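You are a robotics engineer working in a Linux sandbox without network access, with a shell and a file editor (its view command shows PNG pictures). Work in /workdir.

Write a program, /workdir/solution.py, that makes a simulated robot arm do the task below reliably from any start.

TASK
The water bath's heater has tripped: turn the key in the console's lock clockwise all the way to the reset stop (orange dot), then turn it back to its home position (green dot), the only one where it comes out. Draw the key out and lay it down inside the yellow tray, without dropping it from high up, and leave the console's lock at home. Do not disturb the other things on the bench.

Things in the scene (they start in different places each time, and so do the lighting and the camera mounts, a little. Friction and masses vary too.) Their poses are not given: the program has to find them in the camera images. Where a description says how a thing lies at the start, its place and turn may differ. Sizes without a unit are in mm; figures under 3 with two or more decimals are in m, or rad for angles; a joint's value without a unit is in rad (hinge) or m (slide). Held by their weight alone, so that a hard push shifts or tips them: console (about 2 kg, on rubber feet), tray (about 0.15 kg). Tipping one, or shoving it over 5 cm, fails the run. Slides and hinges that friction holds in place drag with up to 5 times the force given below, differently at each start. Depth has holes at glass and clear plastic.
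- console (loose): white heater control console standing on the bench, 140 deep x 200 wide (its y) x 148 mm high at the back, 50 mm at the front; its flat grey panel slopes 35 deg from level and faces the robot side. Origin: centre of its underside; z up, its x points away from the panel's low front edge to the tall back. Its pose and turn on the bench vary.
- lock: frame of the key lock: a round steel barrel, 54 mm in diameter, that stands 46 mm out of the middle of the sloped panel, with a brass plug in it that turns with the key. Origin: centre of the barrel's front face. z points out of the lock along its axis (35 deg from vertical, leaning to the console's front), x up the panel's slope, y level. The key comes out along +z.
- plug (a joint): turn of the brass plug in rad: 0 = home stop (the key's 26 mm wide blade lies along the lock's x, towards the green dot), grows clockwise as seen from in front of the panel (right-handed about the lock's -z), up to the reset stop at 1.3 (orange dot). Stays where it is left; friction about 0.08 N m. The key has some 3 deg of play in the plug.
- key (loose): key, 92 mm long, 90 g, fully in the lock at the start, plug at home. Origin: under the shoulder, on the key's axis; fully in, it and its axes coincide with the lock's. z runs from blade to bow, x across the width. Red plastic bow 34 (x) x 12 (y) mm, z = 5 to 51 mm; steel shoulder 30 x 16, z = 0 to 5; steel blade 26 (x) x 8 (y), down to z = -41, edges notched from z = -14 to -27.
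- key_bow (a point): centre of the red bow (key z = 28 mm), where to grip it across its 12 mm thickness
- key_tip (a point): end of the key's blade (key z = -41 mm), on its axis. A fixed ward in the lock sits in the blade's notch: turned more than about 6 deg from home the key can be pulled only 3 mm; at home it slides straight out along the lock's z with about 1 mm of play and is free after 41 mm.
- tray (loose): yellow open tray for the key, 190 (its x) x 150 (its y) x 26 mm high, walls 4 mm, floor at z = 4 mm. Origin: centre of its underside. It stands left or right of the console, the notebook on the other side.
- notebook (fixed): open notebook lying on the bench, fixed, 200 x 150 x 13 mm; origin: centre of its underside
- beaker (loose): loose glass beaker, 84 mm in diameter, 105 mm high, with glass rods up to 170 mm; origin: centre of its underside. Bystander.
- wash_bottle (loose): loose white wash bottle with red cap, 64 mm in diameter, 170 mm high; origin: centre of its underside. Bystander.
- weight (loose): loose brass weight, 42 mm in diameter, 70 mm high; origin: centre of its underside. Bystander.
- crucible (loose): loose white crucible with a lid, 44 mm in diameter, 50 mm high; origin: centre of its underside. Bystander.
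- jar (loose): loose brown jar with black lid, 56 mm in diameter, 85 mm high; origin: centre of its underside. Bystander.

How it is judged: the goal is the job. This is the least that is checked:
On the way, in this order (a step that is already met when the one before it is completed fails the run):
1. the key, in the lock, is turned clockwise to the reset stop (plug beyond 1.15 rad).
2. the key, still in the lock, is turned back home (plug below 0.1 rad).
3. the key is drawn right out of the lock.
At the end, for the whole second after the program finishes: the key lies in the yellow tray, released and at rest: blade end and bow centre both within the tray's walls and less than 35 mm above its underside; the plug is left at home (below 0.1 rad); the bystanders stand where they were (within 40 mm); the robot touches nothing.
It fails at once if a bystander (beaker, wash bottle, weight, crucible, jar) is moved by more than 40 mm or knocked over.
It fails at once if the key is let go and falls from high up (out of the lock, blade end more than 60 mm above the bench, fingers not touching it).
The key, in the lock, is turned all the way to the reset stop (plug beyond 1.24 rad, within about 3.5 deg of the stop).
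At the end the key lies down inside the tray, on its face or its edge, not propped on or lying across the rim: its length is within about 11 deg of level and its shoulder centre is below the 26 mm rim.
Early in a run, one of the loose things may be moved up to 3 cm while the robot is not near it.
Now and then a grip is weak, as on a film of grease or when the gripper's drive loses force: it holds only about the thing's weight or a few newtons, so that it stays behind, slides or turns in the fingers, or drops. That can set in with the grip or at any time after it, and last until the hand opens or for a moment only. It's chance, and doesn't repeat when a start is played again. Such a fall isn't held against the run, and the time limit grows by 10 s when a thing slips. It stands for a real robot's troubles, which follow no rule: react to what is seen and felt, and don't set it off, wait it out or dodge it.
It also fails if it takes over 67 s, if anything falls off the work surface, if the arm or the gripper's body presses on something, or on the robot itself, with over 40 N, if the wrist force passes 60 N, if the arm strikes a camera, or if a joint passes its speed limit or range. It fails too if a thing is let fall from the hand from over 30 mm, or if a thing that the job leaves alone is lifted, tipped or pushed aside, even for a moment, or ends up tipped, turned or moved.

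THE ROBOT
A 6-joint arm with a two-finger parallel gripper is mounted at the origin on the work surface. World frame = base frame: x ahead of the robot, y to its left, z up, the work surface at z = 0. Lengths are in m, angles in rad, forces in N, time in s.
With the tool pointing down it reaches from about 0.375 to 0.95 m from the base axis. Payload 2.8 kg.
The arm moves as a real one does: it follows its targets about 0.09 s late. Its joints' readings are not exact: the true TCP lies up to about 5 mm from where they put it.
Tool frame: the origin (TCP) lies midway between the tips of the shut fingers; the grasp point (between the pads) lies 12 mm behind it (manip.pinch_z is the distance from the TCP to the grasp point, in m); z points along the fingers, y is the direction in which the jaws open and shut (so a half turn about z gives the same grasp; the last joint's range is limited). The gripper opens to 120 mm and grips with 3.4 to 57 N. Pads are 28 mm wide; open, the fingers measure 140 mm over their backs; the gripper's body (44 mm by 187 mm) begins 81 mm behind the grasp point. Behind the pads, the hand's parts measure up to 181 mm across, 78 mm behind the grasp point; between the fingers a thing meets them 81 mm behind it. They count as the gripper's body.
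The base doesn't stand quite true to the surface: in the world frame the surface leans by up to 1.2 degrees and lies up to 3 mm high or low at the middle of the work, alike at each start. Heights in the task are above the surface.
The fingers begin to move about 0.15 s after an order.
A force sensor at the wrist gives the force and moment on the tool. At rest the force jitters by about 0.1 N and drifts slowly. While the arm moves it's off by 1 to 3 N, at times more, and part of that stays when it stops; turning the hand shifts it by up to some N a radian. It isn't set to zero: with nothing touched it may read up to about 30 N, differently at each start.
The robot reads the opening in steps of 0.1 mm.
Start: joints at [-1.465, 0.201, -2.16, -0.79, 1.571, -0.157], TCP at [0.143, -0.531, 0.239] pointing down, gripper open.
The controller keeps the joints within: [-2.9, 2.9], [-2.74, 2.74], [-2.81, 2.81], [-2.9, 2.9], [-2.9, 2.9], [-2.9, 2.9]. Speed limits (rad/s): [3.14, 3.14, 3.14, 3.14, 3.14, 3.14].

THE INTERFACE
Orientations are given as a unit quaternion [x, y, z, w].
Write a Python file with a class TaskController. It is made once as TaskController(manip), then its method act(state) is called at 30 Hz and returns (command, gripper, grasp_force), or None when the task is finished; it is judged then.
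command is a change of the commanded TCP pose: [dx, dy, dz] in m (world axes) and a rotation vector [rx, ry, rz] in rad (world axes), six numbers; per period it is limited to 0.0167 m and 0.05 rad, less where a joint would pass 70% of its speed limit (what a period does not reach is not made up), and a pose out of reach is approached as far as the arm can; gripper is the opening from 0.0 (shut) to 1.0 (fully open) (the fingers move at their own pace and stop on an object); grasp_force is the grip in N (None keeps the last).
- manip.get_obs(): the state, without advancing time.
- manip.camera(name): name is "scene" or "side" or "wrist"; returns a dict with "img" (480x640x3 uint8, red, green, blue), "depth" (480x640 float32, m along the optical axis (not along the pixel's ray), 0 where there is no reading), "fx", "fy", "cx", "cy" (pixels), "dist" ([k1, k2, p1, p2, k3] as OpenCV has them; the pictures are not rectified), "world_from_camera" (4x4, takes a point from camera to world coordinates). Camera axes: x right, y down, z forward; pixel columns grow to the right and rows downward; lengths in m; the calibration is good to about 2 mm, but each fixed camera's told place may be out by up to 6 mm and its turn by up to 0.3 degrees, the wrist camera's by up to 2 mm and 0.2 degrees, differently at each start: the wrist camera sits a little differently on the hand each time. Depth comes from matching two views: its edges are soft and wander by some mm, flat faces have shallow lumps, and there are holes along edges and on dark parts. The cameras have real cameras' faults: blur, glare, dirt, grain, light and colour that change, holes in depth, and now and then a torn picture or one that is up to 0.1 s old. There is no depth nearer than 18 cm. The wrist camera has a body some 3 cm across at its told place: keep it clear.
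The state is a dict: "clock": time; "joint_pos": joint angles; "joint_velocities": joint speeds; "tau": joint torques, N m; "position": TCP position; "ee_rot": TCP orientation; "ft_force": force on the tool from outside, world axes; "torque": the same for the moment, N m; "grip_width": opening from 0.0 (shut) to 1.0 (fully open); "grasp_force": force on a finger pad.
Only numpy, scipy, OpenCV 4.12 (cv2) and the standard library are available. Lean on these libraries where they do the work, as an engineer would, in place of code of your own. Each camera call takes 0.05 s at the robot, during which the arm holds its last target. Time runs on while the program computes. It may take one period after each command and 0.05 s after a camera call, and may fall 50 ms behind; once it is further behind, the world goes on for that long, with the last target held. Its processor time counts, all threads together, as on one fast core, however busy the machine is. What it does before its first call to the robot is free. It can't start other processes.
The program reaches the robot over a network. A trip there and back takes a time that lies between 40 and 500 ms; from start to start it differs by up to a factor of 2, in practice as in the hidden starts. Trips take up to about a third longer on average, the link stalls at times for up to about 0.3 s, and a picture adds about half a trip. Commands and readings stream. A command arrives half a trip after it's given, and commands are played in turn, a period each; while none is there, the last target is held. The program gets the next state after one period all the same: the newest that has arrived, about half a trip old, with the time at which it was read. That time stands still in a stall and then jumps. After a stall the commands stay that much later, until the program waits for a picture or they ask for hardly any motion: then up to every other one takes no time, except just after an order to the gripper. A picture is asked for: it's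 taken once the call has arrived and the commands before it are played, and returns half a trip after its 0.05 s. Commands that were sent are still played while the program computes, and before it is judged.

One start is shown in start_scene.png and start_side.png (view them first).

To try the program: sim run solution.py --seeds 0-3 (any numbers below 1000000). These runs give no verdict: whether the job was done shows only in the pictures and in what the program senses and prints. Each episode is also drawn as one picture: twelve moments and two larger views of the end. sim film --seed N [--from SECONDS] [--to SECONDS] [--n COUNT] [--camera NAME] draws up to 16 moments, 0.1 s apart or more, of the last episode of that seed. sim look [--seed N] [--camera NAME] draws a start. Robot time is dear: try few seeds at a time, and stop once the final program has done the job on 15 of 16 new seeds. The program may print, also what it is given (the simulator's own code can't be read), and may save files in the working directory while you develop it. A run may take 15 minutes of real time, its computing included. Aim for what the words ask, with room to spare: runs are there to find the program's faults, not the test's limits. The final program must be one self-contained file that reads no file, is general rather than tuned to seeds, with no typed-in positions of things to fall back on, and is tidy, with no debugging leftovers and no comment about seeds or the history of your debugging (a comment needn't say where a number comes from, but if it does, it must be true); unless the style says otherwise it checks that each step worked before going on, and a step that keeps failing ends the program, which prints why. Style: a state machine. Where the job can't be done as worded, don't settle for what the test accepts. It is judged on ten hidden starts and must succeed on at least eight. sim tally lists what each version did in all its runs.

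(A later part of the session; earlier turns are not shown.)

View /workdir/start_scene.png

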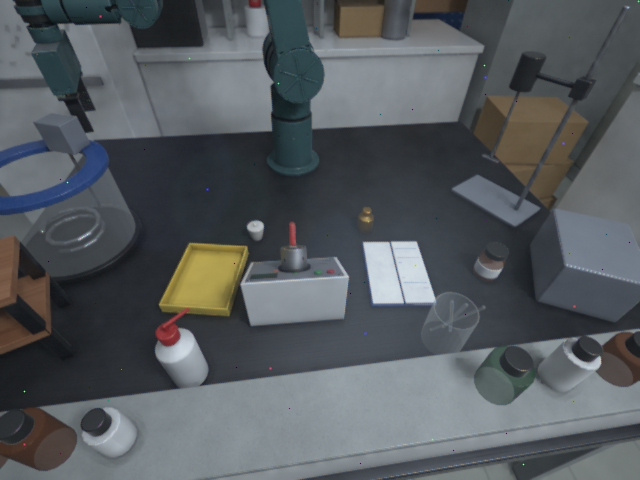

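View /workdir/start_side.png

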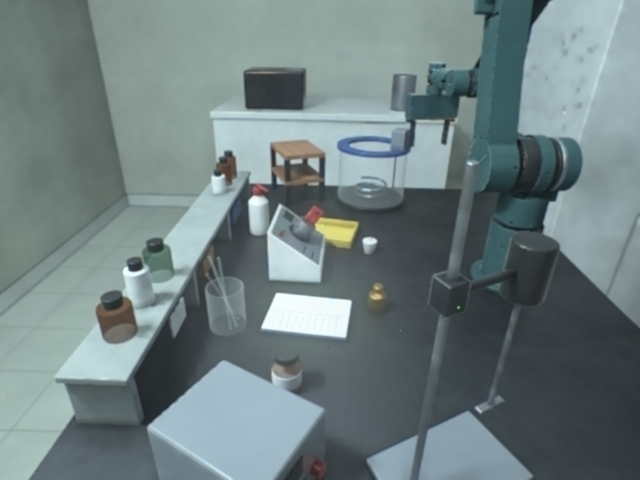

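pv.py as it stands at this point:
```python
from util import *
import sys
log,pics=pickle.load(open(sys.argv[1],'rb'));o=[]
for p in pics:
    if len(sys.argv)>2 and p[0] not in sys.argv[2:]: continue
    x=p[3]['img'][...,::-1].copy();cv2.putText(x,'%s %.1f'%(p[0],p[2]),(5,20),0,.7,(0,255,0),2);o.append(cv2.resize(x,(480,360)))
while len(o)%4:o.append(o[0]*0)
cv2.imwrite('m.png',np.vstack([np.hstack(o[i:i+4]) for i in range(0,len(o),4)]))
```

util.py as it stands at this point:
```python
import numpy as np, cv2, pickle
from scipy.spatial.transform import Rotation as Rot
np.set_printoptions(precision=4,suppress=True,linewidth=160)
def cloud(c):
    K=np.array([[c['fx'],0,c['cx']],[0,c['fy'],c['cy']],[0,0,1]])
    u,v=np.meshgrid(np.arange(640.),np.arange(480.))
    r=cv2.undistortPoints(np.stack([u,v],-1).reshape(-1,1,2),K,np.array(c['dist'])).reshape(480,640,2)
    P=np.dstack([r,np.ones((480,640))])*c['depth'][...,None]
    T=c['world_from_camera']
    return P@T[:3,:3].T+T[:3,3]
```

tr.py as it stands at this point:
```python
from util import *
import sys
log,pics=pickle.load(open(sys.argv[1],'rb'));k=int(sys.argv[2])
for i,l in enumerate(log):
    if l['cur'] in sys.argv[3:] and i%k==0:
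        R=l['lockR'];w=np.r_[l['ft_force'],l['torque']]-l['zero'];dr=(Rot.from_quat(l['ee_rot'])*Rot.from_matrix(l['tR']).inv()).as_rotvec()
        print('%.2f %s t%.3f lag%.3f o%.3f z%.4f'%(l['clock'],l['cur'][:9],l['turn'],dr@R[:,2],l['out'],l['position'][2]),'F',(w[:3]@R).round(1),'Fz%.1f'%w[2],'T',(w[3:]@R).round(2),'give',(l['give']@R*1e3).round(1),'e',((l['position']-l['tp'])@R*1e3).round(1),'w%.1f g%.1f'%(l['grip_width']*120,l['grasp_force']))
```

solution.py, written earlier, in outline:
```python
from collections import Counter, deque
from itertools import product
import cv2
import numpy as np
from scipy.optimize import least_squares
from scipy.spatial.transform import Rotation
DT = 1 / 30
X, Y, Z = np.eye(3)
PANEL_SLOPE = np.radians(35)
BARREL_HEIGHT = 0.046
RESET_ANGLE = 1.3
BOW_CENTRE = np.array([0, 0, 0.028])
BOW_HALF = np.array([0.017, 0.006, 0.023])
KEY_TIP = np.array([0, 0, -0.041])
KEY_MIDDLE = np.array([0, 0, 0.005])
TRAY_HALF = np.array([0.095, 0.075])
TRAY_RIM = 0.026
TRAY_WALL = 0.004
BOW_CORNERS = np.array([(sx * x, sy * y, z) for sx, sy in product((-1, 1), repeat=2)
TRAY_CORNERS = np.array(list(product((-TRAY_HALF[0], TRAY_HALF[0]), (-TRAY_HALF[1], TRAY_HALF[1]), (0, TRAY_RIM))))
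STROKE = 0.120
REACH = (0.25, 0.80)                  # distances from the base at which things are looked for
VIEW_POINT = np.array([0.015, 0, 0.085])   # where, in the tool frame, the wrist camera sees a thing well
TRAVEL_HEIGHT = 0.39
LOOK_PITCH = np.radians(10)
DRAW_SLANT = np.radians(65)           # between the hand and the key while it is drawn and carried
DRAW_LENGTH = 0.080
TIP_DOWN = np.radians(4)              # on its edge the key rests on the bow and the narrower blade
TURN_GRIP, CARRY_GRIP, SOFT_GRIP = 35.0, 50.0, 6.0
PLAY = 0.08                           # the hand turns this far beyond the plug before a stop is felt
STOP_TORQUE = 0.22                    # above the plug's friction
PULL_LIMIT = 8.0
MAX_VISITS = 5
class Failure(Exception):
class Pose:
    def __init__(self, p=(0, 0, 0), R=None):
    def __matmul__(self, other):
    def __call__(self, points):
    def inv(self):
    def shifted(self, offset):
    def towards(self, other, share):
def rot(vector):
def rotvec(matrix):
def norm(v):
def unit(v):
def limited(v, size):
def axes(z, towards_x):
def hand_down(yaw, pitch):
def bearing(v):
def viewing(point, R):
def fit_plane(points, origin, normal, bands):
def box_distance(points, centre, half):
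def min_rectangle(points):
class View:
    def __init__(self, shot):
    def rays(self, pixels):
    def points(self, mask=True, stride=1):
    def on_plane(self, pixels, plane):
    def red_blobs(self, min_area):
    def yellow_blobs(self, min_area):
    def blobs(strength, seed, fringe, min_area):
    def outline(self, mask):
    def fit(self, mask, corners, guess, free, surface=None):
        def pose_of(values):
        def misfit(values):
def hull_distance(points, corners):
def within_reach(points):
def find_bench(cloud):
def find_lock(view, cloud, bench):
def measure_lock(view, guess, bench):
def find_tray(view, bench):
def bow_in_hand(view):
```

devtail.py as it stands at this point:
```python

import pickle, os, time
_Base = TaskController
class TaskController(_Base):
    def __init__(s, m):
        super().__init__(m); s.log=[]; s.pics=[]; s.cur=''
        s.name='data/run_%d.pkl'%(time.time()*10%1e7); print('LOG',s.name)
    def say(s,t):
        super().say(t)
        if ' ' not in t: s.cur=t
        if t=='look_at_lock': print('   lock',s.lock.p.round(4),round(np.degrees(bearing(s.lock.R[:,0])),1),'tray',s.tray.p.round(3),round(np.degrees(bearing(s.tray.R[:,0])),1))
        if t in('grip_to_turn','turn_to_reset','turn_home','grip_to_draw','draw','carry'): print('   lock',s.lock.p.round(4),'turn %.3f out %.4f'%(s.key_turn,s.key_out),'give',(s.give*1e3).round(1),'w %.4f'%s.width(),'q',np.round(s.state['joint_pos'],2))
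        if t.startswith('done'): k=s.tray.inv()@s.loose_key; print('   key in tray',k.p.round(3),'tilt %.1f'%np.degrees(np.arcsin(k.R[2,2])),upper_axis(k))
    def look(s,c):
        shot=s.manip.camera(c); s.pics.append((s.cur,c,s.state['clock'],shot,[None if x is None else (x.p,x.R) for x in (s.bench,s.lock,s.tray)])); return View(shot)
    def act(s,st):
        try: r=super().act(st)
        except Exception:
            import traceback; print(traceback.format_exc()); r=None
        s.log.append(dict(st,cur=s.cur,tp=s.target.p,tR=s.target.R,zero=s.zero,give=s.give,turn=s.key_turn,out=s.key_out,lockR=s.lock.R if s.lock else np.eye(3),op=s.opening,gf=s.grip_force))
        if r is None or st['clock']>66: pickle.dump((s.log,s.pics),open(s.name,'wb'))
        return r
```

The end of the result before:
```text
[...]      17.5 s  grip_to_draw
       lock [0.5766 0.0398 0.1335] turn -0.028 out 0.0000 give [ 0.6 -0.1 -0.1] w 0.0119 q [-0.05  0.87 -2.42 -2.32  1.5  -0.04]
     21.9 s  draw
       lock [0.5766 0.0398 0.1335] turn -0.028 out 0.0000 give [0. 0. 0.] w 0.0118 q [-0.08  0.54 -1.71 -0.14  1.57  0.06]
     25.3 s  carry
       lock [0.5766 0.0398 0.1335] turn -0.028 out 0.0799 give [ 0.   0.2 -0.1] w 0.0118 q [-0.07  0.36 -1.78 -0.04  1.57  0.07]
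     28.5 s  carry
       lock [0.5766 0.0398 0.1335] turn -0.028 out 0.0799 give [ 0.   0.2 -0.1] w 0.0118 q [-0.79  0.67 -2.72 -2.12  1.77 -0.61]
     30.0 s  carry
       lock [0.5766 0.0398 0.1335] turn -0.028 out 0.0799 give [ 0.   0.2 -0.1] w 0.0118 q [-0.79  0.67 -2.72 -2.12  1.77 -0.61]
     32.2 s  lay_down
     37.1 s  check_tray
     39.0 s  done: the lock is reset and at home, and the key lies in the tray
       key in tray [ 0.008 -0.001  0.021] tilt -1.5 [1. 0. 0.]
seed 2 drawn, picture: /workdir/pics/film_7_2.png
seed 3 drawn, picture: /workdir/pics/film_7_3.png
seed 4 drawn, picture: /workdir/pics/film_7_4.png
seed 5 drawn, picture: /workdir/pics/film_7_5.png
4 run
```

```bash
cd /workdir; sed -i "s|s.name='data/run_%d.pkl'%(time.time()\*10%1e7)|s.name='data/run_%s.pkl'%os.urandom(3).hex()|" devtail.py; python3 pv.py data/run_2148284.pkl; python3 - <<'E'
from util import *
log,pics=pickle.load(open('data/run_2148285.pkl','rb'));print(log[-1]['clock'])
E
python3 tr.py data/run_2148285.pkl 3 grip_to_turn | head -32 | tail -14
```

View /workdir/m.png

View /workdir/pics/film_7_5.png

```text
40.5
9.18 grip_to_t t0.000 lag0.000 o0.000 z0.1467 F [-0.2  0.2  0.2] Fz0.1 T [0.01 0.01 0.01] give [0. 0. 0.] e [-0.6 -0.   0.1] w40.0 g0.0
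9.28 grip_to_t t0.000 lag0.000 o0.000 z0.1467 F [-0.1  0.1 -0.2] Fz-0.2 T [-0.01  0.    0.01] give [0. 0. 0.] e [-0.5 -0.2  0. ] w40.0 g0.0
9.38 grip_to_t t0.000 lag0.000 o0.000 z0.1467 F [-0.   0.1  0.1] Fz0.1 T [-0.    0.02 -0.  ] give [0. 0. 0.] e [-0.5 -0.2 -0. ] w40.0 g0.0
9.47 grip_to_t t0.000 lag0.000 o0.000 z0.1466 F [0.  0.1 0.1] Fz0.1 T [ 0.   -0.01  0.  ] give [0. 0. 0.] e [-0.5 -0.3 -0. ] w24.4 g0.0
9.57 grip_to_t t0.000 lag0.000 o0.000 z0.1467 F [-0.2 -0.2  0.5] Fz0.3 T [-0.01  0.05  0.  ] give [0. 0. 0.] e [-0.5 -0.3 -0. ] w12.0 g6.0
9.68 grip_to_t t0.000 lag0.000 o0.000 z0.1467 F [-0.2 -0.   0.3] Fz0.2 T [-0.02  0.03  0.01] give [0. 0. 0.] e [-0.5 -0.3 -0. ] w12.0 g6.0
9.78 grip_to_t t0.000 lag0.000 o0.000 z0.1467 F [-0.3 -0.2  0.2] Fz0.0 T [-0.02  0.04  0.01] give [0. 0. 0.] e [-0.5 -0.3 -0. ] w12.0 g4.5
9.88 grip_to_t t0.000 lag0.000 o0.000 z0.1467 F [-0.2 -0.2  0.3] Fz0.2 T [-0.02  0.04 -0.  ] give [0. 0. 0.] e [-0.5 -0.3 -0. ] w12.0 g4.5
9.97 grip_to_t t0.000 lag0.000 o0.000 z0.1466 F [-0.2 -0.1  0.3] Fz0.1 T [-0.01  0.04  0.  ] give [0. 0. 0.] e [-0.5 -0.3 -0. ] w12.0 g4.5
10.08 grip_to_t t0.000 lag0.000 o0.000 z0.1467 F [-0.3  0.   0.2] Fz0.0 T [-0.01  0.04  0.01] give [0. 0. 0.] e [-0.5 -0.3 -0. ] w12.0 g4.5
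12.91 grip_to_t t0.000 lag0.000 o0.000 z0.2377 F [-0.2  0.1 -0.3] Fz-0.3 T [ 0.01 -0.34  0.03] give [0. 0. 0.] e [-0.2 -0.2  0.6] w70.0 g0.0
13.01 grip_to_t t0.000 lag0.000 o0.000 z0.2378 F [-0.1  0.1 -0.2] Fz-0.2 T [ 0.02 -0.34  0.05] give [0. 0. 0.] e [ 0.5 -0.3  3.7] w70.0 g0.0
13.12 grip_to_t t0.000 lag0.000 o0.000 z0.2392 F [-1.1  0.5 -1.2] Fz-1.6 T [ 0.03 -0.3   0.02] give [0. 0. 0.] e [ 4.5  0.  10. ] w70.0 g0.0
13.21 grip_to_t t0.000 lag-0.001 o0.000 z0.2395 F [ 0.8  1.4 -0.1] Fz0.3 T [ 0.06 -0.34  0.01] give [0. 0. 0.] e [10.5 -0.4 16. ] w54.5 g0.0
```

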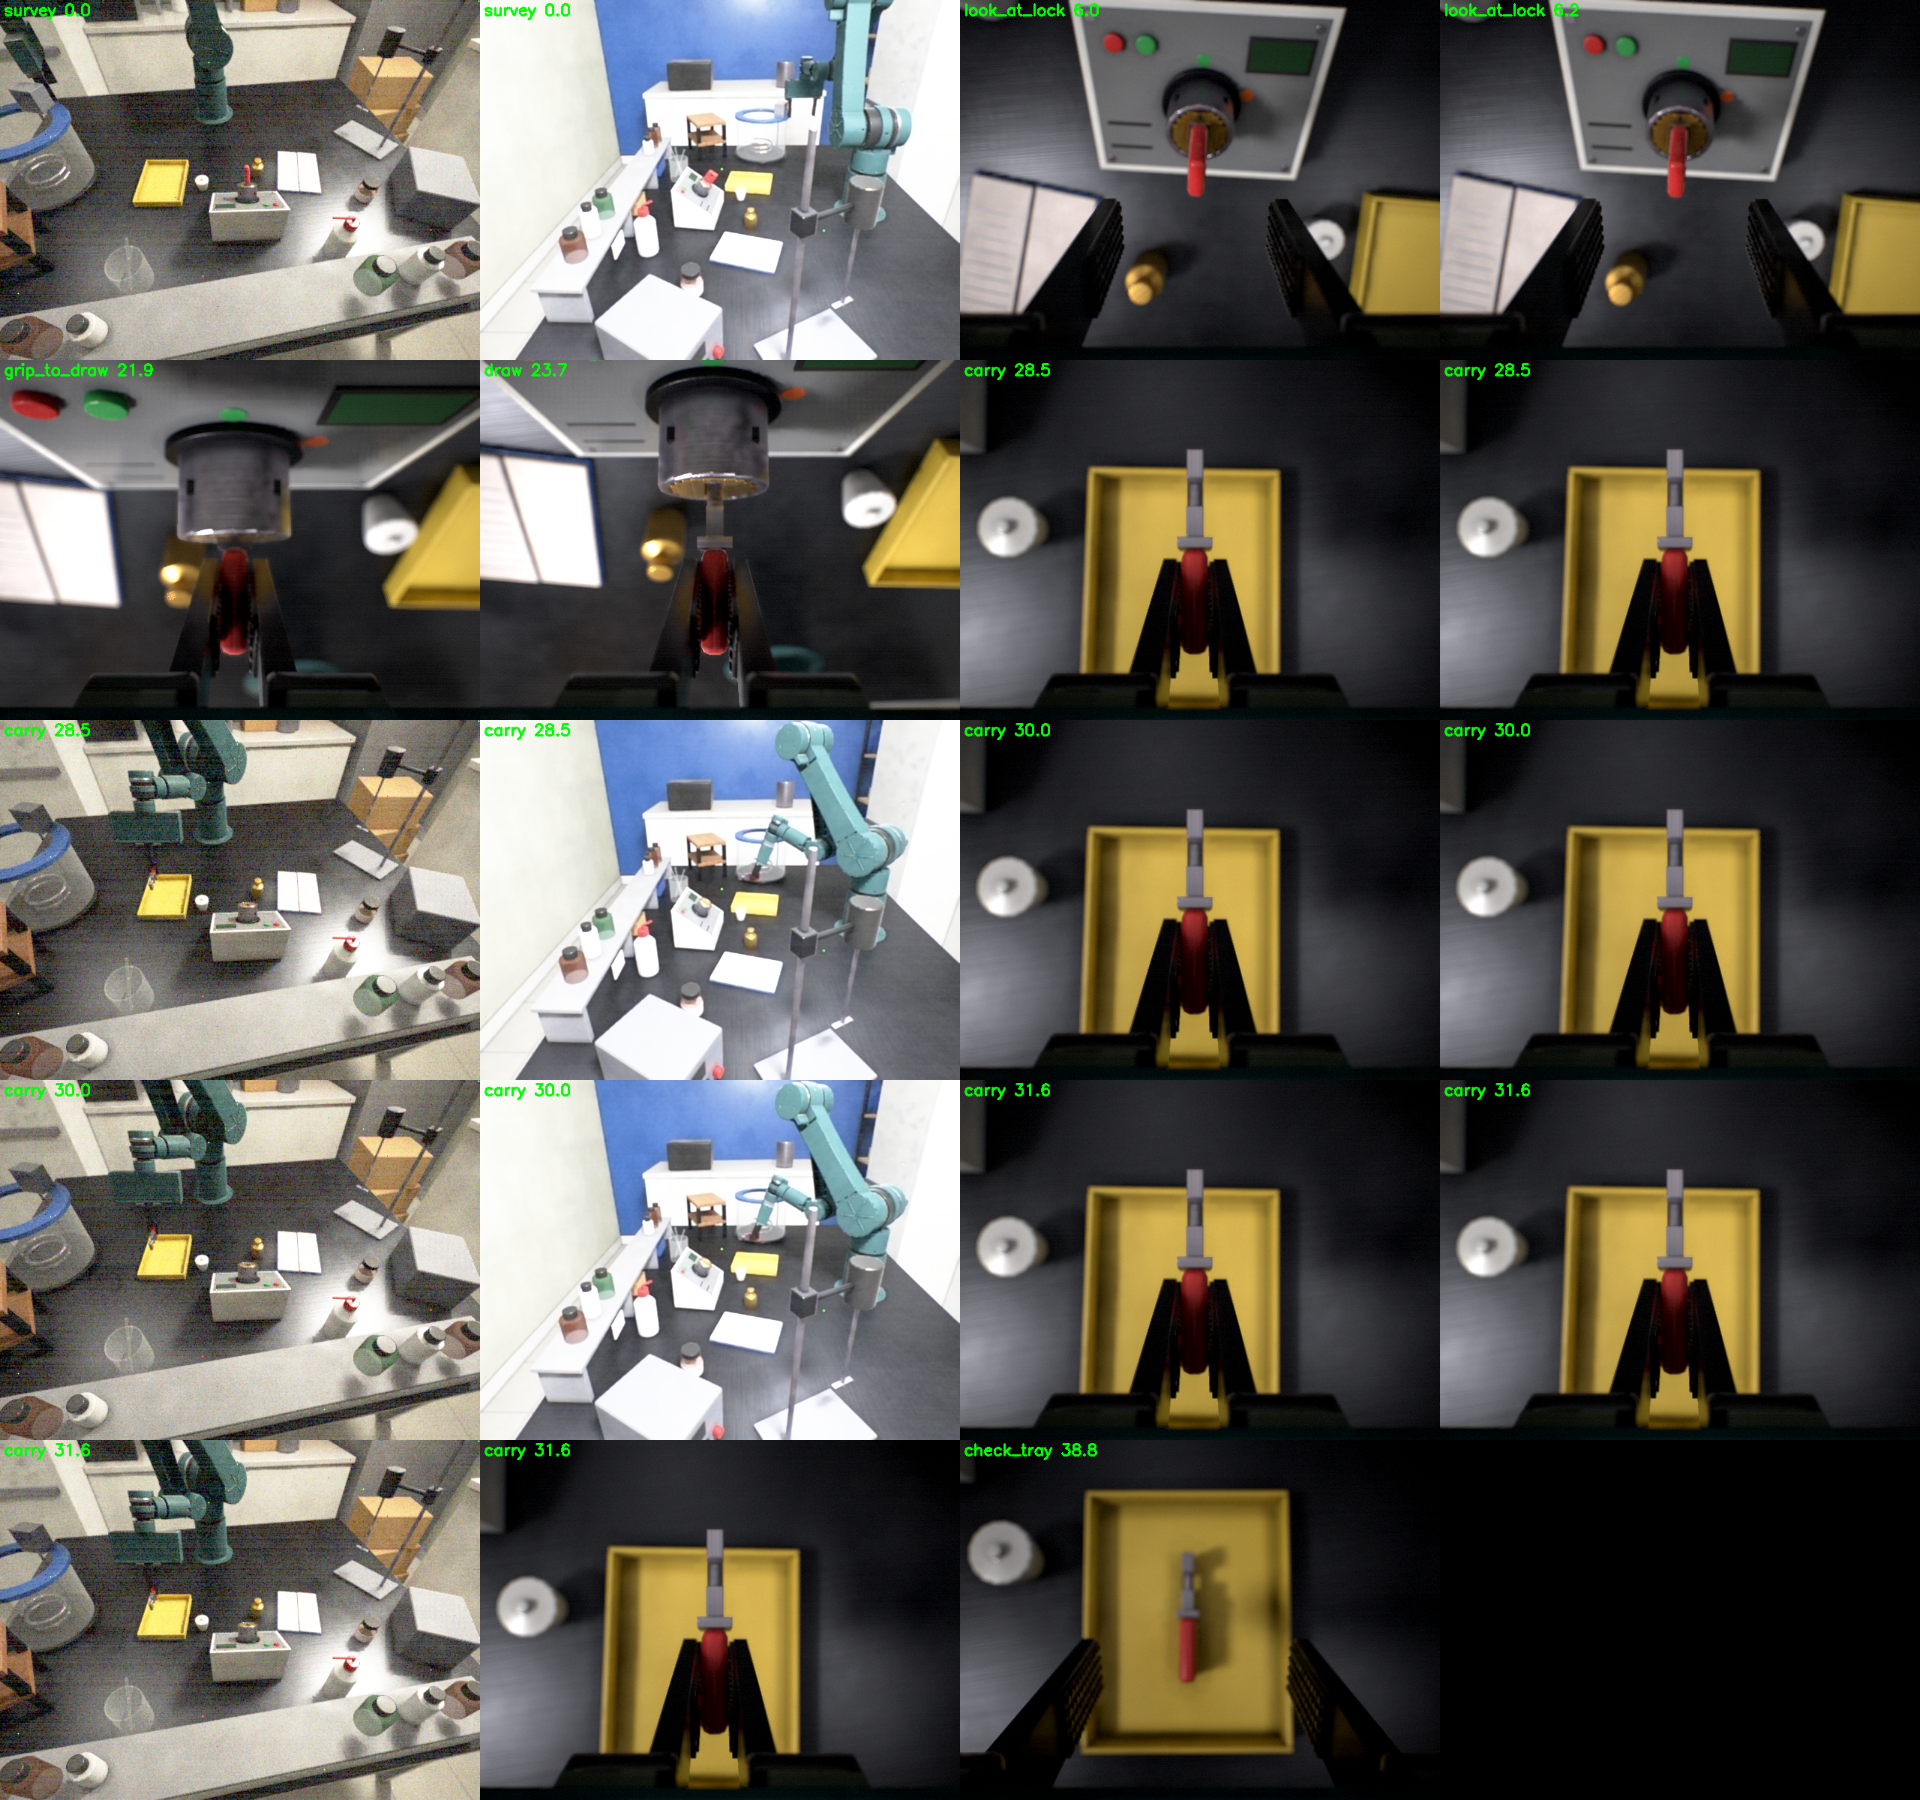

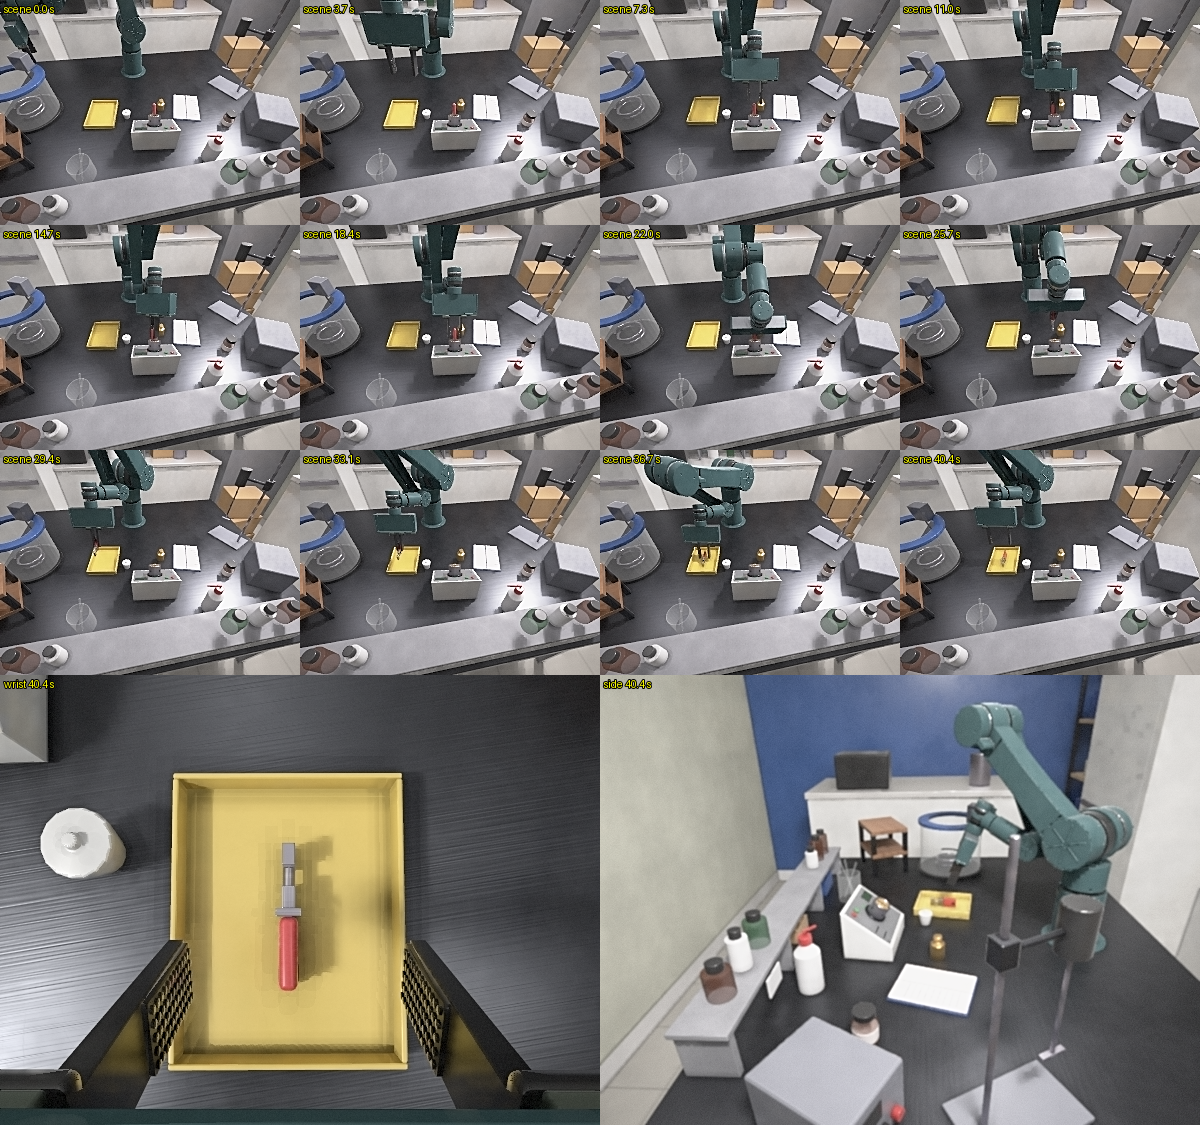

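```bash
cd /workdir; python3 tr.py data/run_2148285.pkl 6 turn_to_reset turn_home draw | cut -c1-170;  python3 tr.py data/run_2148285.pkl 3 lay_down | tail -14; cat > t2.py <<'E'
import pickle,sys
from solution import *
np.set_printoptions(precision=4,suppress=True,linewidth=160)
for f in sys.argv[1:]:
  log,pics=pickle.load(open(f,'rb'))
  b=Pose(*pics[-1][4][0])
  for p in pics:
    if p[0] in('carry','check_tray') or p[1]!='wrist':
        v=View(p[3]);r=find_tray(v,b);print(p[0],p[1],r and (r.p,round(np.degrees(bearing(r.R[:,0])),1)),[int(m.sum()) for m in v.yellow_blobs(600)],[len(v.points(m,2)) for m in v.yellow_blobs(600)])
E
python3 t2.py data/run_2148284.pkl
```

```text
15.91 turn_to_r t0.025 lag0.025 o0.000 z0.1467 F [-0.4 -0.2  0.3] Fz-0.0 T [ 0.05  0.08 -0.  ] give [0. 0. 0.] e [-0.4 -0.2 -0.1] w11.9 g35.0
16.12 turn_to_r t0.110 lag0.081 o0.000 z0.1468 F [-0.6 -0.2 -0.8] Fz-1.0 T [-0.03  0.09 -0.  ] give [0. 0. 0.] e [-0.3 -0.4 -0. ] w11.9 g35.0
16.31 turn_to_r t0.230 lag0.141 o0.000 z0.1469 F [-0.5 -1.4 -1.4] Fz-1.4 T [-0.03 -0.02  0.21] give [0. 0. 0.] e [-0.2 -0.4 -0. ] w11.9 g35.0
16.51 turn_to_r t0.350 lag0.146 o0.000 z0.1469 F [ 0.3  0.3 -1.7] Fz-1.2 T [ 0.14 -0.17  0.21] give [0. 0. 0.] e [-0.2 -0.  -0. ] w11.9 g35.0
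16.71 turn_to_r t0.470 lag0.147 o0.000 z0.1469 F [ 1.6  0.7 -3.1] Fz-1.7 T [ 0.36 -0.37  0.25] give [ 0.   0.  -0.1] e [-0.1  0.4  0.1] w11.9 g35.0
16.92 turn_to_r t0.590 lag0.142 o0.000 z0.1470 F [ 2.7  2.1 -3.7] Fz-1.5 T [ 0.58 -0.63  0.25] give [ 0.1  0.1 -0.3] e [-0.1  0.8  0.3] w11.9 g35.0
17.10 turn_to_r t0.710 lag0.152 o0.000 z0.1472 F [ 3.3  3.1 -4.3] Fz-1.7 T [ 0.78 -0.87  0.27] give [ 0.4  0.3 -0.6] e [-0.1  0.9  0.7] w11.9 g35.0
17.31 turn_to_r t0.830 lag0.147 o0.000 z0.1474 F [ 1.7  4.1 -1.5] Fz-0.3 T [ 0.88 -0.5   0.26] give [ 0.6  0.6 -0.8] e [0.  1.1 0.9] w11.9 g35.0
17.52 turn_to_r t0.950 lag0.141 o0.000 z0.1476 F [ 1.   5.  -1.1] Fz-0.4 T [ 1.   -0.36  0.28] give [ 0.7  0.9 -0.9] e [0.3 1.2 1. ] w11.9 g35.0
17.70 turn_to_r t1.070 lag0.151 o0.000 z0.1478 F [ 1.7  5.6 -1.2] Fz-0.1 T [ 1.12 -0.38  0.29] give [ 0.8  1.2 -1. ] e [0.5 1.1 1.1] w11.9 g35.0
17.92 turn_to_r t1.183 lag0.133 o0.000 z0.1481 F [ 1.4  5.6 -1. ] Fz-0.1 T [ 1.23 -0.41  0.3 ] give [ 0.9  1.6 -1. ] e [0.9 0.9 1.2] w11.9 g35.0
18.12 turn_to_r t1.255 lag0.089 o0.000 z0.1484 F [ 3.6  5.7 -1.4] Fz0.8 T [ 1.18 -0.56  0.29] give [ 1.1  2.  -1.1] e [1.3 0.5 1.2] w11.9 g35.0
18.32 turn_to_r t1.298 lag0.052 o0.000 z0.1486 F [ 1.9  3.8 -1.1] Fz0.1 T [ 0.98 -0.52  0.31] give [ 1.3  2.4 -1.2] e [ 1.5 -0.1  1.3] w11.9 g35.0
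18.52 turn_to_r t1.323 lag0.029 o0.000 z0.1487 F [2.6 4.2 2.5] Fz3.5 T [ 1.04 -0.62  0.3 ] give [ 1.4  2.6 -1.2] e [ 1.7 -0.7  1.2] w11.9 g35.0
18.72 turn_to_r t1.341 lag0.019 o0.000 z0.1487 F [3.1 4.  5.5] Fz6.2 T [ 0.96 -0.79  0.3 ] give [ 1.7  3.  -0.8] e [ 1.5 -1.   0.7] w11.9 g35.0
18.92 turn_to_r t1.359 lag0.018 o0.000 z0.1487 F [4.2 3.4 6.4] Fz7.6 T [ 0.85 -1.    0.29] give [ 2.   3.3 -0.3] e [ 1.3 -1.3  0.2] w11.9 g35.0
19.11 turn_to_r t1.377 lag0.019 o0.000 z0.1487 F [5.1 2.9 6.5] Fz8.2 T [ 0.78 -1.26  0.31] give [2.4 3.6 0.3] e [ 0.8 -1.6 -0.4] w11.9 g35.0
19.32 turn_to_r t1.395 lag0.020 o0.000 z0.1488 F [5.9 2.8 2.7] Fz5.5 T [ 0.73 -1.33  0.51] give [2.9 3.9 0.8] e [ 0.4 -1.8 -0.9] w11.9 g35.0
19.50 turn_home t1.373 lag-0.017 o0.000 z0.1488 F [6.  2.5 0.7] Fz3.9 T [ 0.64 -1.37  0.81] give [3.4 4.1 0.9] e [-0.  -2.1 -1. ] w11.9 g35.1
19.71 turn_home t1.288 lag-0.096 o0.000 z0.1488 F [ 5.7  2.3 -0.7] Fz2.7 T [ 0.64 -1.4   0.66] give [3.9 4.3 0.9] e [-0.5 -2.3 -1. ] w11.9 g35.0
19.92 turn_home t1.168 lag-0.143 o0.000 z0.1484 F [2.1 1.3 3.3] Fz3.9 T [ 0.41 -0.56  0.1 ] give [4.2 4.5 0.9] e [-1.4 -2.5 -1. ] w11.9 g35.0
20.12 turn_home t1.048 lag-0.149 o0.000 z0.1486 F [0.6 1.4 4.3] Fz3.9 T [ 0.35 -0.33 -0.13] give [4.3 4.6 1.1] e [-1.3 -2.5 -1.2] w11.9 g35.0
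20.32 turn_home t0.928 lag-0.149 o0.000 z0.1484 F [-0.5 -0.1  5. ] Fz3.8 T [ 0.22 -0.01 -0.14] give [4.3 4.7 1.4] e [-1.6 -2.7 -1.6] w11.9 g35.0
20.52 turn_home t0.808 lag-0.149 o0.000 z0.1482 F [-2.3 -0.3  5.5] Fz3.2 T [ 0.07  0.35 -0.16] give [4.2 4.7 1.8] e [-1.7 -2.9 -2. ] w11.9 g35.0
20.72 turn_home t0.688 lag-0.149 o0.000 z0.1481 F [-4.1 -1.6  5.2] Fz2.0 T [-0.07  0.68 -0.16] give [4.  4.6 2.2] e [-1.7 -3.  -2.4] w11.9 g35.0
20.92 turn_home t0.568 lag-0.149 o0.000 z0.1480 F [-6.2 -2.2  5. ] Fz0.6 T [-0.19  0.99 -0.17] give [3.6 4.5 2.7] e [-1.4 -3.1 -2.8] w11.9 g35.0
21.11 turn_home t0.448 lag-0.154 o0.000 z0.1480 F [-6.2 -2.3  5.4] Fz1.0 T [-0.29  1.12 -0.19] give [3.  4.3 3.1] e [-0.9 -3.1 -3.3] w11.9 g35.0
21.32 turn_home t0.328 lag-0.149 o0.000 z0.1480 F [-5.3 -2.6  5.3] Fz1.4 T [-0.42  1.15 -0.21] give [2.5 4.  3.6] e [-0.4 -3.2 -3.8] w11.9 g35.0
21.51 turn_home t0.208 lag-0.154 o0.000 z0.1478 F [-4.  -2.6  2.9] Fz0.1 T [-0.44  0.52 -0.2 ] give [2.1 3.8 4. ] e [-0.5 -3.3 -4.1] w11.9 g35.0
21.72 turn_home t0.101 lag-0.136 o0.000 z0.1477 F [-1.3 -3.4  0.7] Fz-0.1 T [-0.51  0.03 -0.21] give [2.  3.7 4.1] e [-0.6 -3.4 -4.1] w11.9 g35.0
21.91 turn_home t0.036 lag-0.094 o0.000 z0.1477 F [-0.2 -3.7  0.2] Fz0.1 T [-0.55 -0.12 -0.21] give [1.9 3.5 4.1] e [-0.6 -3.5 -4.1] w11.9 g35.0
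22.12 turn_home t-0.003 lag-0.057 o0.000 z0.1477 F [ 0.3 -3.6 -0.5] Fz-0.2 T [-0.63 -0.24 -0.23] give [1.9 3.3 4.1] e [-0.7 -3.5 -4.1] w11.9 g35.0
22.31 turn_home t-0.026 lag-0.035 o0.000 z0.1485 F [-1.  -3.4 -4.5] Fz-4.2 T [-0.7   0.18 -0.23] give [2.  3.1 3.9] e [-1.3 -3.4 -2.5] w11.9 g35.0
22.52 turn_home t-0.044 lag-0.024 o0.000 z0.1495 F [-1.7 -5.  -4. ] Fz-4.2 T [-1.06  0.4  -0.22] give [1.8 2.7 3.5] e [-1.1 -2.5 -1. ] w11.9 g35.0
22.72 turn_home t-0.062 lag-0.023 o0.000 z0.1496 F [-2.2 -5.7 -3.5] Fz-4.0 T [-1.12  0.51 -0.23] give [1.7 2.3 3.2] e [-0.9 -2.  -0.6] w11.9 g35.0
22.91 turn_home t-0.080 lag-0.023 o0.000 z0.1500 F [-2.2 -5.9 -3.5] Fz-4.0 T [-1.22  0.62 -0.24] give [1.5 1.8 2.9] e [-0.4 -1.5  0. ] w11.9 g35.0
23.12 turn_home t-0.098 lag-0.022 o0.000 z0.1504 F [-2.4 -5.4 -3.6] Fz-4.3 T [-1.05  0.58 -0.29] give [1.2 1.3 2.6] e [ 0.2 -0.5  0.6] w11.9 g35.0
23.31 turn_home t-0.020 lag-0.005 o0.000 z0.1506 F [-2.7 -5.4 -4.5] Fz-5.1 T [-1.04  0.66 -0.55] give [1.1 0.9 2.3] e [ 0.5 -0.   1. ] w11.9 g35.0
23.52 turn_home t-0.020 lag0.084 o0.000 z0.1506 F [-3.1 -3.1 -7.9] Fz-8.2 T [-0.42  0.79 -0.5 ] give [1.1 0.9 2.3] e [0.3 1.6 1.1] w11.9 g35.0
28.04 draw t-0.020 lag-0.001 o0.001 z0.1509 F [-0.8  2.7  0.5] Fz-0.1 T [ 0.41  0.21 -0.49] give [ 0.   0.4 -0.1] e [-0.4  0.3 -0.6] w11.8 g49.9
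28.23 draw t-0.020 lag-0.001 o0.002 z0.1509 F [ 0.1  3.7 -1.2] Fz-1.1 T [ 0.54 -0.21 -0.66] give [ 0.   0.6 -0.1] e [-0.4  0.1 -2.2] w11.8 g49.9
28.43 draw t-0.020 lag-0.001 o0.004 z0.1510 F [ 1.2  4.4 -1.5] Fz-0.6 T [ 0.67 -0.37 -0.8 ] give [ 0.   0.8 -0.2] e [-0.6 -0.1 -3.5] w11.8 g49.9
28.63 draw t-0.020 lag-0.001 o0.006 z0.1528 F [-0.9  4.8 -1.3] Fz-1.7 T [ 0.73 -0.12 -0.86] give [ 0.   1.1 -0.3] e [-0.1 -0.4 -3.2] w11.8 g49.9
28.83 draw t-0.020 lag-0.002 o0.007 z0.1552 F [-0.8  5.2 -1.8] Fz-2.0 T [ 0.78 -0.17 -0.94] give [-0.   1.5 -0.4] e [ 1.2 -0.8 -2.5] w11.8 g50.0
29.03 draw t-0.020 lag-0.002 o0.012 z0.1564 F [-0.9  6.  -1.7] Fz-2.0 T [ 0.84 -0.17 -1.  ] give [-0.1  1.9 -0.5] e [ 1.3 -1.3 -5.7] w11.8 g50.0
29.23 draw t-0.020 lag-0.003 o0.018 z0.1592 F [-1.2  6.2 -2.2] Fz-2.6 T [ 0.93 -0.19 -1.1 ] give [-0.1  2.5 -0.7] e [ 1.4 -1.9 -8.1] w11.8 g50.0
29.43 draw t-0.020 lag-0.003 o0.023 z0.1639 F [-1.2  6.  -1.8] Fz-2.3 T [ 0.89 -0.13 -1.02] give [-0.2  3.  -0.9] e [ 1.5 -2.9 -7.1] w11.8 g50.0
29.63 draw t-0.020 lag-0.001 o0.025 z0.1683 F [-1.4  4.9 -2. ] Fz-2.5 T [ 0.73 -0.09 -0.83] give [-0.3  3.4 -1. ] e [ 1.6 -3.3 -3.8] w11.8 g50.0
30.03 draw t-0.020 lag0.003 o0.028 z0.1704 F [ 0.  -0.3 -1.2] Fz-1.0 T [ 0.01 -0.12 -0.  ] give [-0.3  3.5 -1.1] e [-0.1 -2.4 -3.6] w11.8 g50.0
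30.24 draw t-0.020 lag0.004 o0.038 z0.1741 F [ 0.3 -1.4 -1.7] Fz-1.3 T [-0.24 -0.2   0.35] give [-0.3  3.5 -1.1] e [-0.3 -1.8 -8.4] w11.9 g50.0
30.44 draw t-0.020 lag0.004 o0.050 z0.1828 F [ 0.1 -3.6 -2.3] Fz-1.8 T [-0.55 -0.22  0.68] give [-0.4  3.4 -1.1] e [-0.2 -1.7 -9.8] w11.9 g50.0
30.63 draw t-0.020 lag-0.002 o0.062 z0.1926 F [-0.  -0.2 -1.3] Fz-1.1 T [-0.01 -0.11  0.03] give [-0.4  3.4 -1.2] e [-0.1  0.9 -9.9] w11.8 g50.0
30.84 draw t-0.020 lag-0.001 o0.073 z0.2027 F [-0.5  0.3 -0.2] Fz-0.4 T [-0.   -0.1  -0.01] give [-0.4  3.4 -1.2] e [-0.3  0.5 -8.2] w11.8 g50.0
31.04 draw t-0.020 lag-0.001 o0.078 z0.2109 F [-0.7  0.2 -0.9] Fz-1.2 T [ 0.   -0.09  0.01] give [-0.4  3.4 -1.2] e [ 0.   0.3 -3.6] w11.8 g50.0
31.24 draw t-0.020 lag-0.001 o0.080 z0.2141 F [ 0.  -0.3 -1.3] Fz-1.0 T [-0.01 -0.09  0.01] give [-0.4  3.4 -1.2] e [-0.4  0.1 -1.5] w11.8 g50.0
37.80 lay_down t-0.020 lag0.000 o0.080 z0.0140 F [-0.2 -0.3 -0.3] Fz-0.4 T [-0.02 -0.    0.02] give [-0.4  3.4 -1.2] e [ 1.2 -0.3  2.3] w11.8 g50.0
37.90 lay_down t-0.020 lag0.000 o0.080 z0.0132 F [-0.5 -0.8 -0.5] Fz-0.7 T [-0.01  0.    0.01] give [-0.4  3.4 -1.2] e [ 1.2 -0.3  2.3] w11.8 g50.0
38.00 lay_down t-0.020 lag-0.000 o0.080 z0.0129 F [ 0.3 -0.8  1.5] Fz1.4 T [-0.02 -0.08 -0.  ] give [-0.4  3.4 -1.2] e [ 1.7 -0.1  2.5] w11.8 g50.0
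38.10 lay_down t-0.020 lag-0.001 o0.080 z0.0127 F [ 1.9 -1.1  4.7] Fz5.0 T [-0.03 -0.22 -0.02] give [-0.4  3.4 -1.2] e [2.  0.1 2.4] w11.8 g50.0
38.20 lay_down t-0.020 lag-0.002 o0.080 z0.0126 F [ 3.2 -1.6  8. ] Fz8.4 T [-0.03 -0.37 -0.02] give [-0.4  3.4 -1.2] e [2.3 0.3 2.1] w11.8 g50.0
38.30 lay_down t-0.020 lag-0.002 o0.080 z0.0125 F [ 4.1 -2.1 10.4] Fz10.9 T [-0.04 -0.48 -0.03] give [-0.4  3.4 -1.2] e [2.6 0.6 1.8] w11.8 g50.0
38.41 lay_down t-0.020 lag-0.003 o0.080 z0.0125 F [ 5.1 -2.  11.4] Fz12.3 T [-0.02 -0.59 -0.06] give [-0.4  3.4 -1.2] e [2.8 0.8 1.6] w11.8 g50.0
38.50 lay_down t-0.020 lag-0.002 o0.080 z0.0104 F [-0.   0.1  0.9] Fz0.7 T [ 0.03 -0.06 -0.01] give [-0.4  3.4 -1.2] e [0.7 0.5 0.6] w17.9 g0.0
38.61 lay_down t-0.020 lag-0.002 o0.080 z0.0104 F [ 0.9 -0.6  0.9] Fz1.3 T [ 0.01 -0.11 -0.01] give [-0.4  3.4 -1.2] e [0.4 0.4 0.2] w38.2 g0.0
38.70 lay_down t-0.020 lag-0.002 o0.080 z0.0104 F [ 0.3 -0.2  0.8] Fz0.8 T [ 0.03 -0.08 -0.01] give [-0.4  3.4 -1.2] e [-3.5  0.7 -5.4] w41.2 g0.0
38.81 lay_down t-0.020 lag-0.001 o0.080 z0.0103 F [-0.3 -0.2  0.7] Fz0.4 T [ 0.01 -0.07 -0.01] give [-0.4  3.4 -1.2] e [-10.9   0.7 -16. ] w41.7 g0.0
38.83 lay_down t-0.020 lag-0.002 o0.080 z0.0104 F [ 0.1 -0.2  0.9] Fz0.8 T [ 0.02 -0.08 -0.02] give [-0.4  3.4 -1.2] e [-19.    1.  -27.9] w41.8 g0.0
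38.99 lay_down t-0.020 lag0.001 o0.080 z0.0090 F [-1.3 -0.7 -0.9] Fz-1.5 T [-0.04  0.02  0.01] give [-0.4  3.4 -1.2] e [-27.    0.5 -37.8] w41.8 g0.0
39.11 lay_down t-0.020 lag0.001 o0.080 z0.0211 F [ 0.5 -0.1  0.3] Fz0.5 T [ 0.03 -0.06 -0.02] give [-0.4  3.4 -1.2] e [-21.8   1.1 -31.7] w41.8 g0.0
survey scene (array([ 0.4154, -0.216 ,  0.0099]), np.float64(-9.0)) [4165, 2808, 1036] [1040, 665, 242]
survey side None [1937] [475]
carry wrist None [29745, 20639, 6268] [1998, 4848, 0]
carry wrist None [29733, 20622, 6267] [1998, 4839, 0]
carry scene None [3911, 3339] [945, 796]
carry side None [1966] [485]
carry wrist None [30029, 20424, 6273] [2048, 4875, 0]
carry wrist None [30012, 20416, 6263] [2036, 4865, 0]
carry scene None [3919, 3267] [949, 754]
carry side None [1999] [489]
carry wrist None [30002, 20433, 6267] [2037, 4863, 0]
carry wrist None [30011, 20435, 6258] [2048, 4828, 0]
carry scene (array([ 0.387 , -0.2034,  0.0094]), np.float64(-10.2)) [3782, 3286] [920, 765]
carry wrist None [30016, 20419, 6274] [2042, 4846, 0]
check_tray wrist (array([ 0.3846, -0.2008,  0.0049]), np.float64(-9.8)) [95235, 984, 776] [19663, 0, 0]
```

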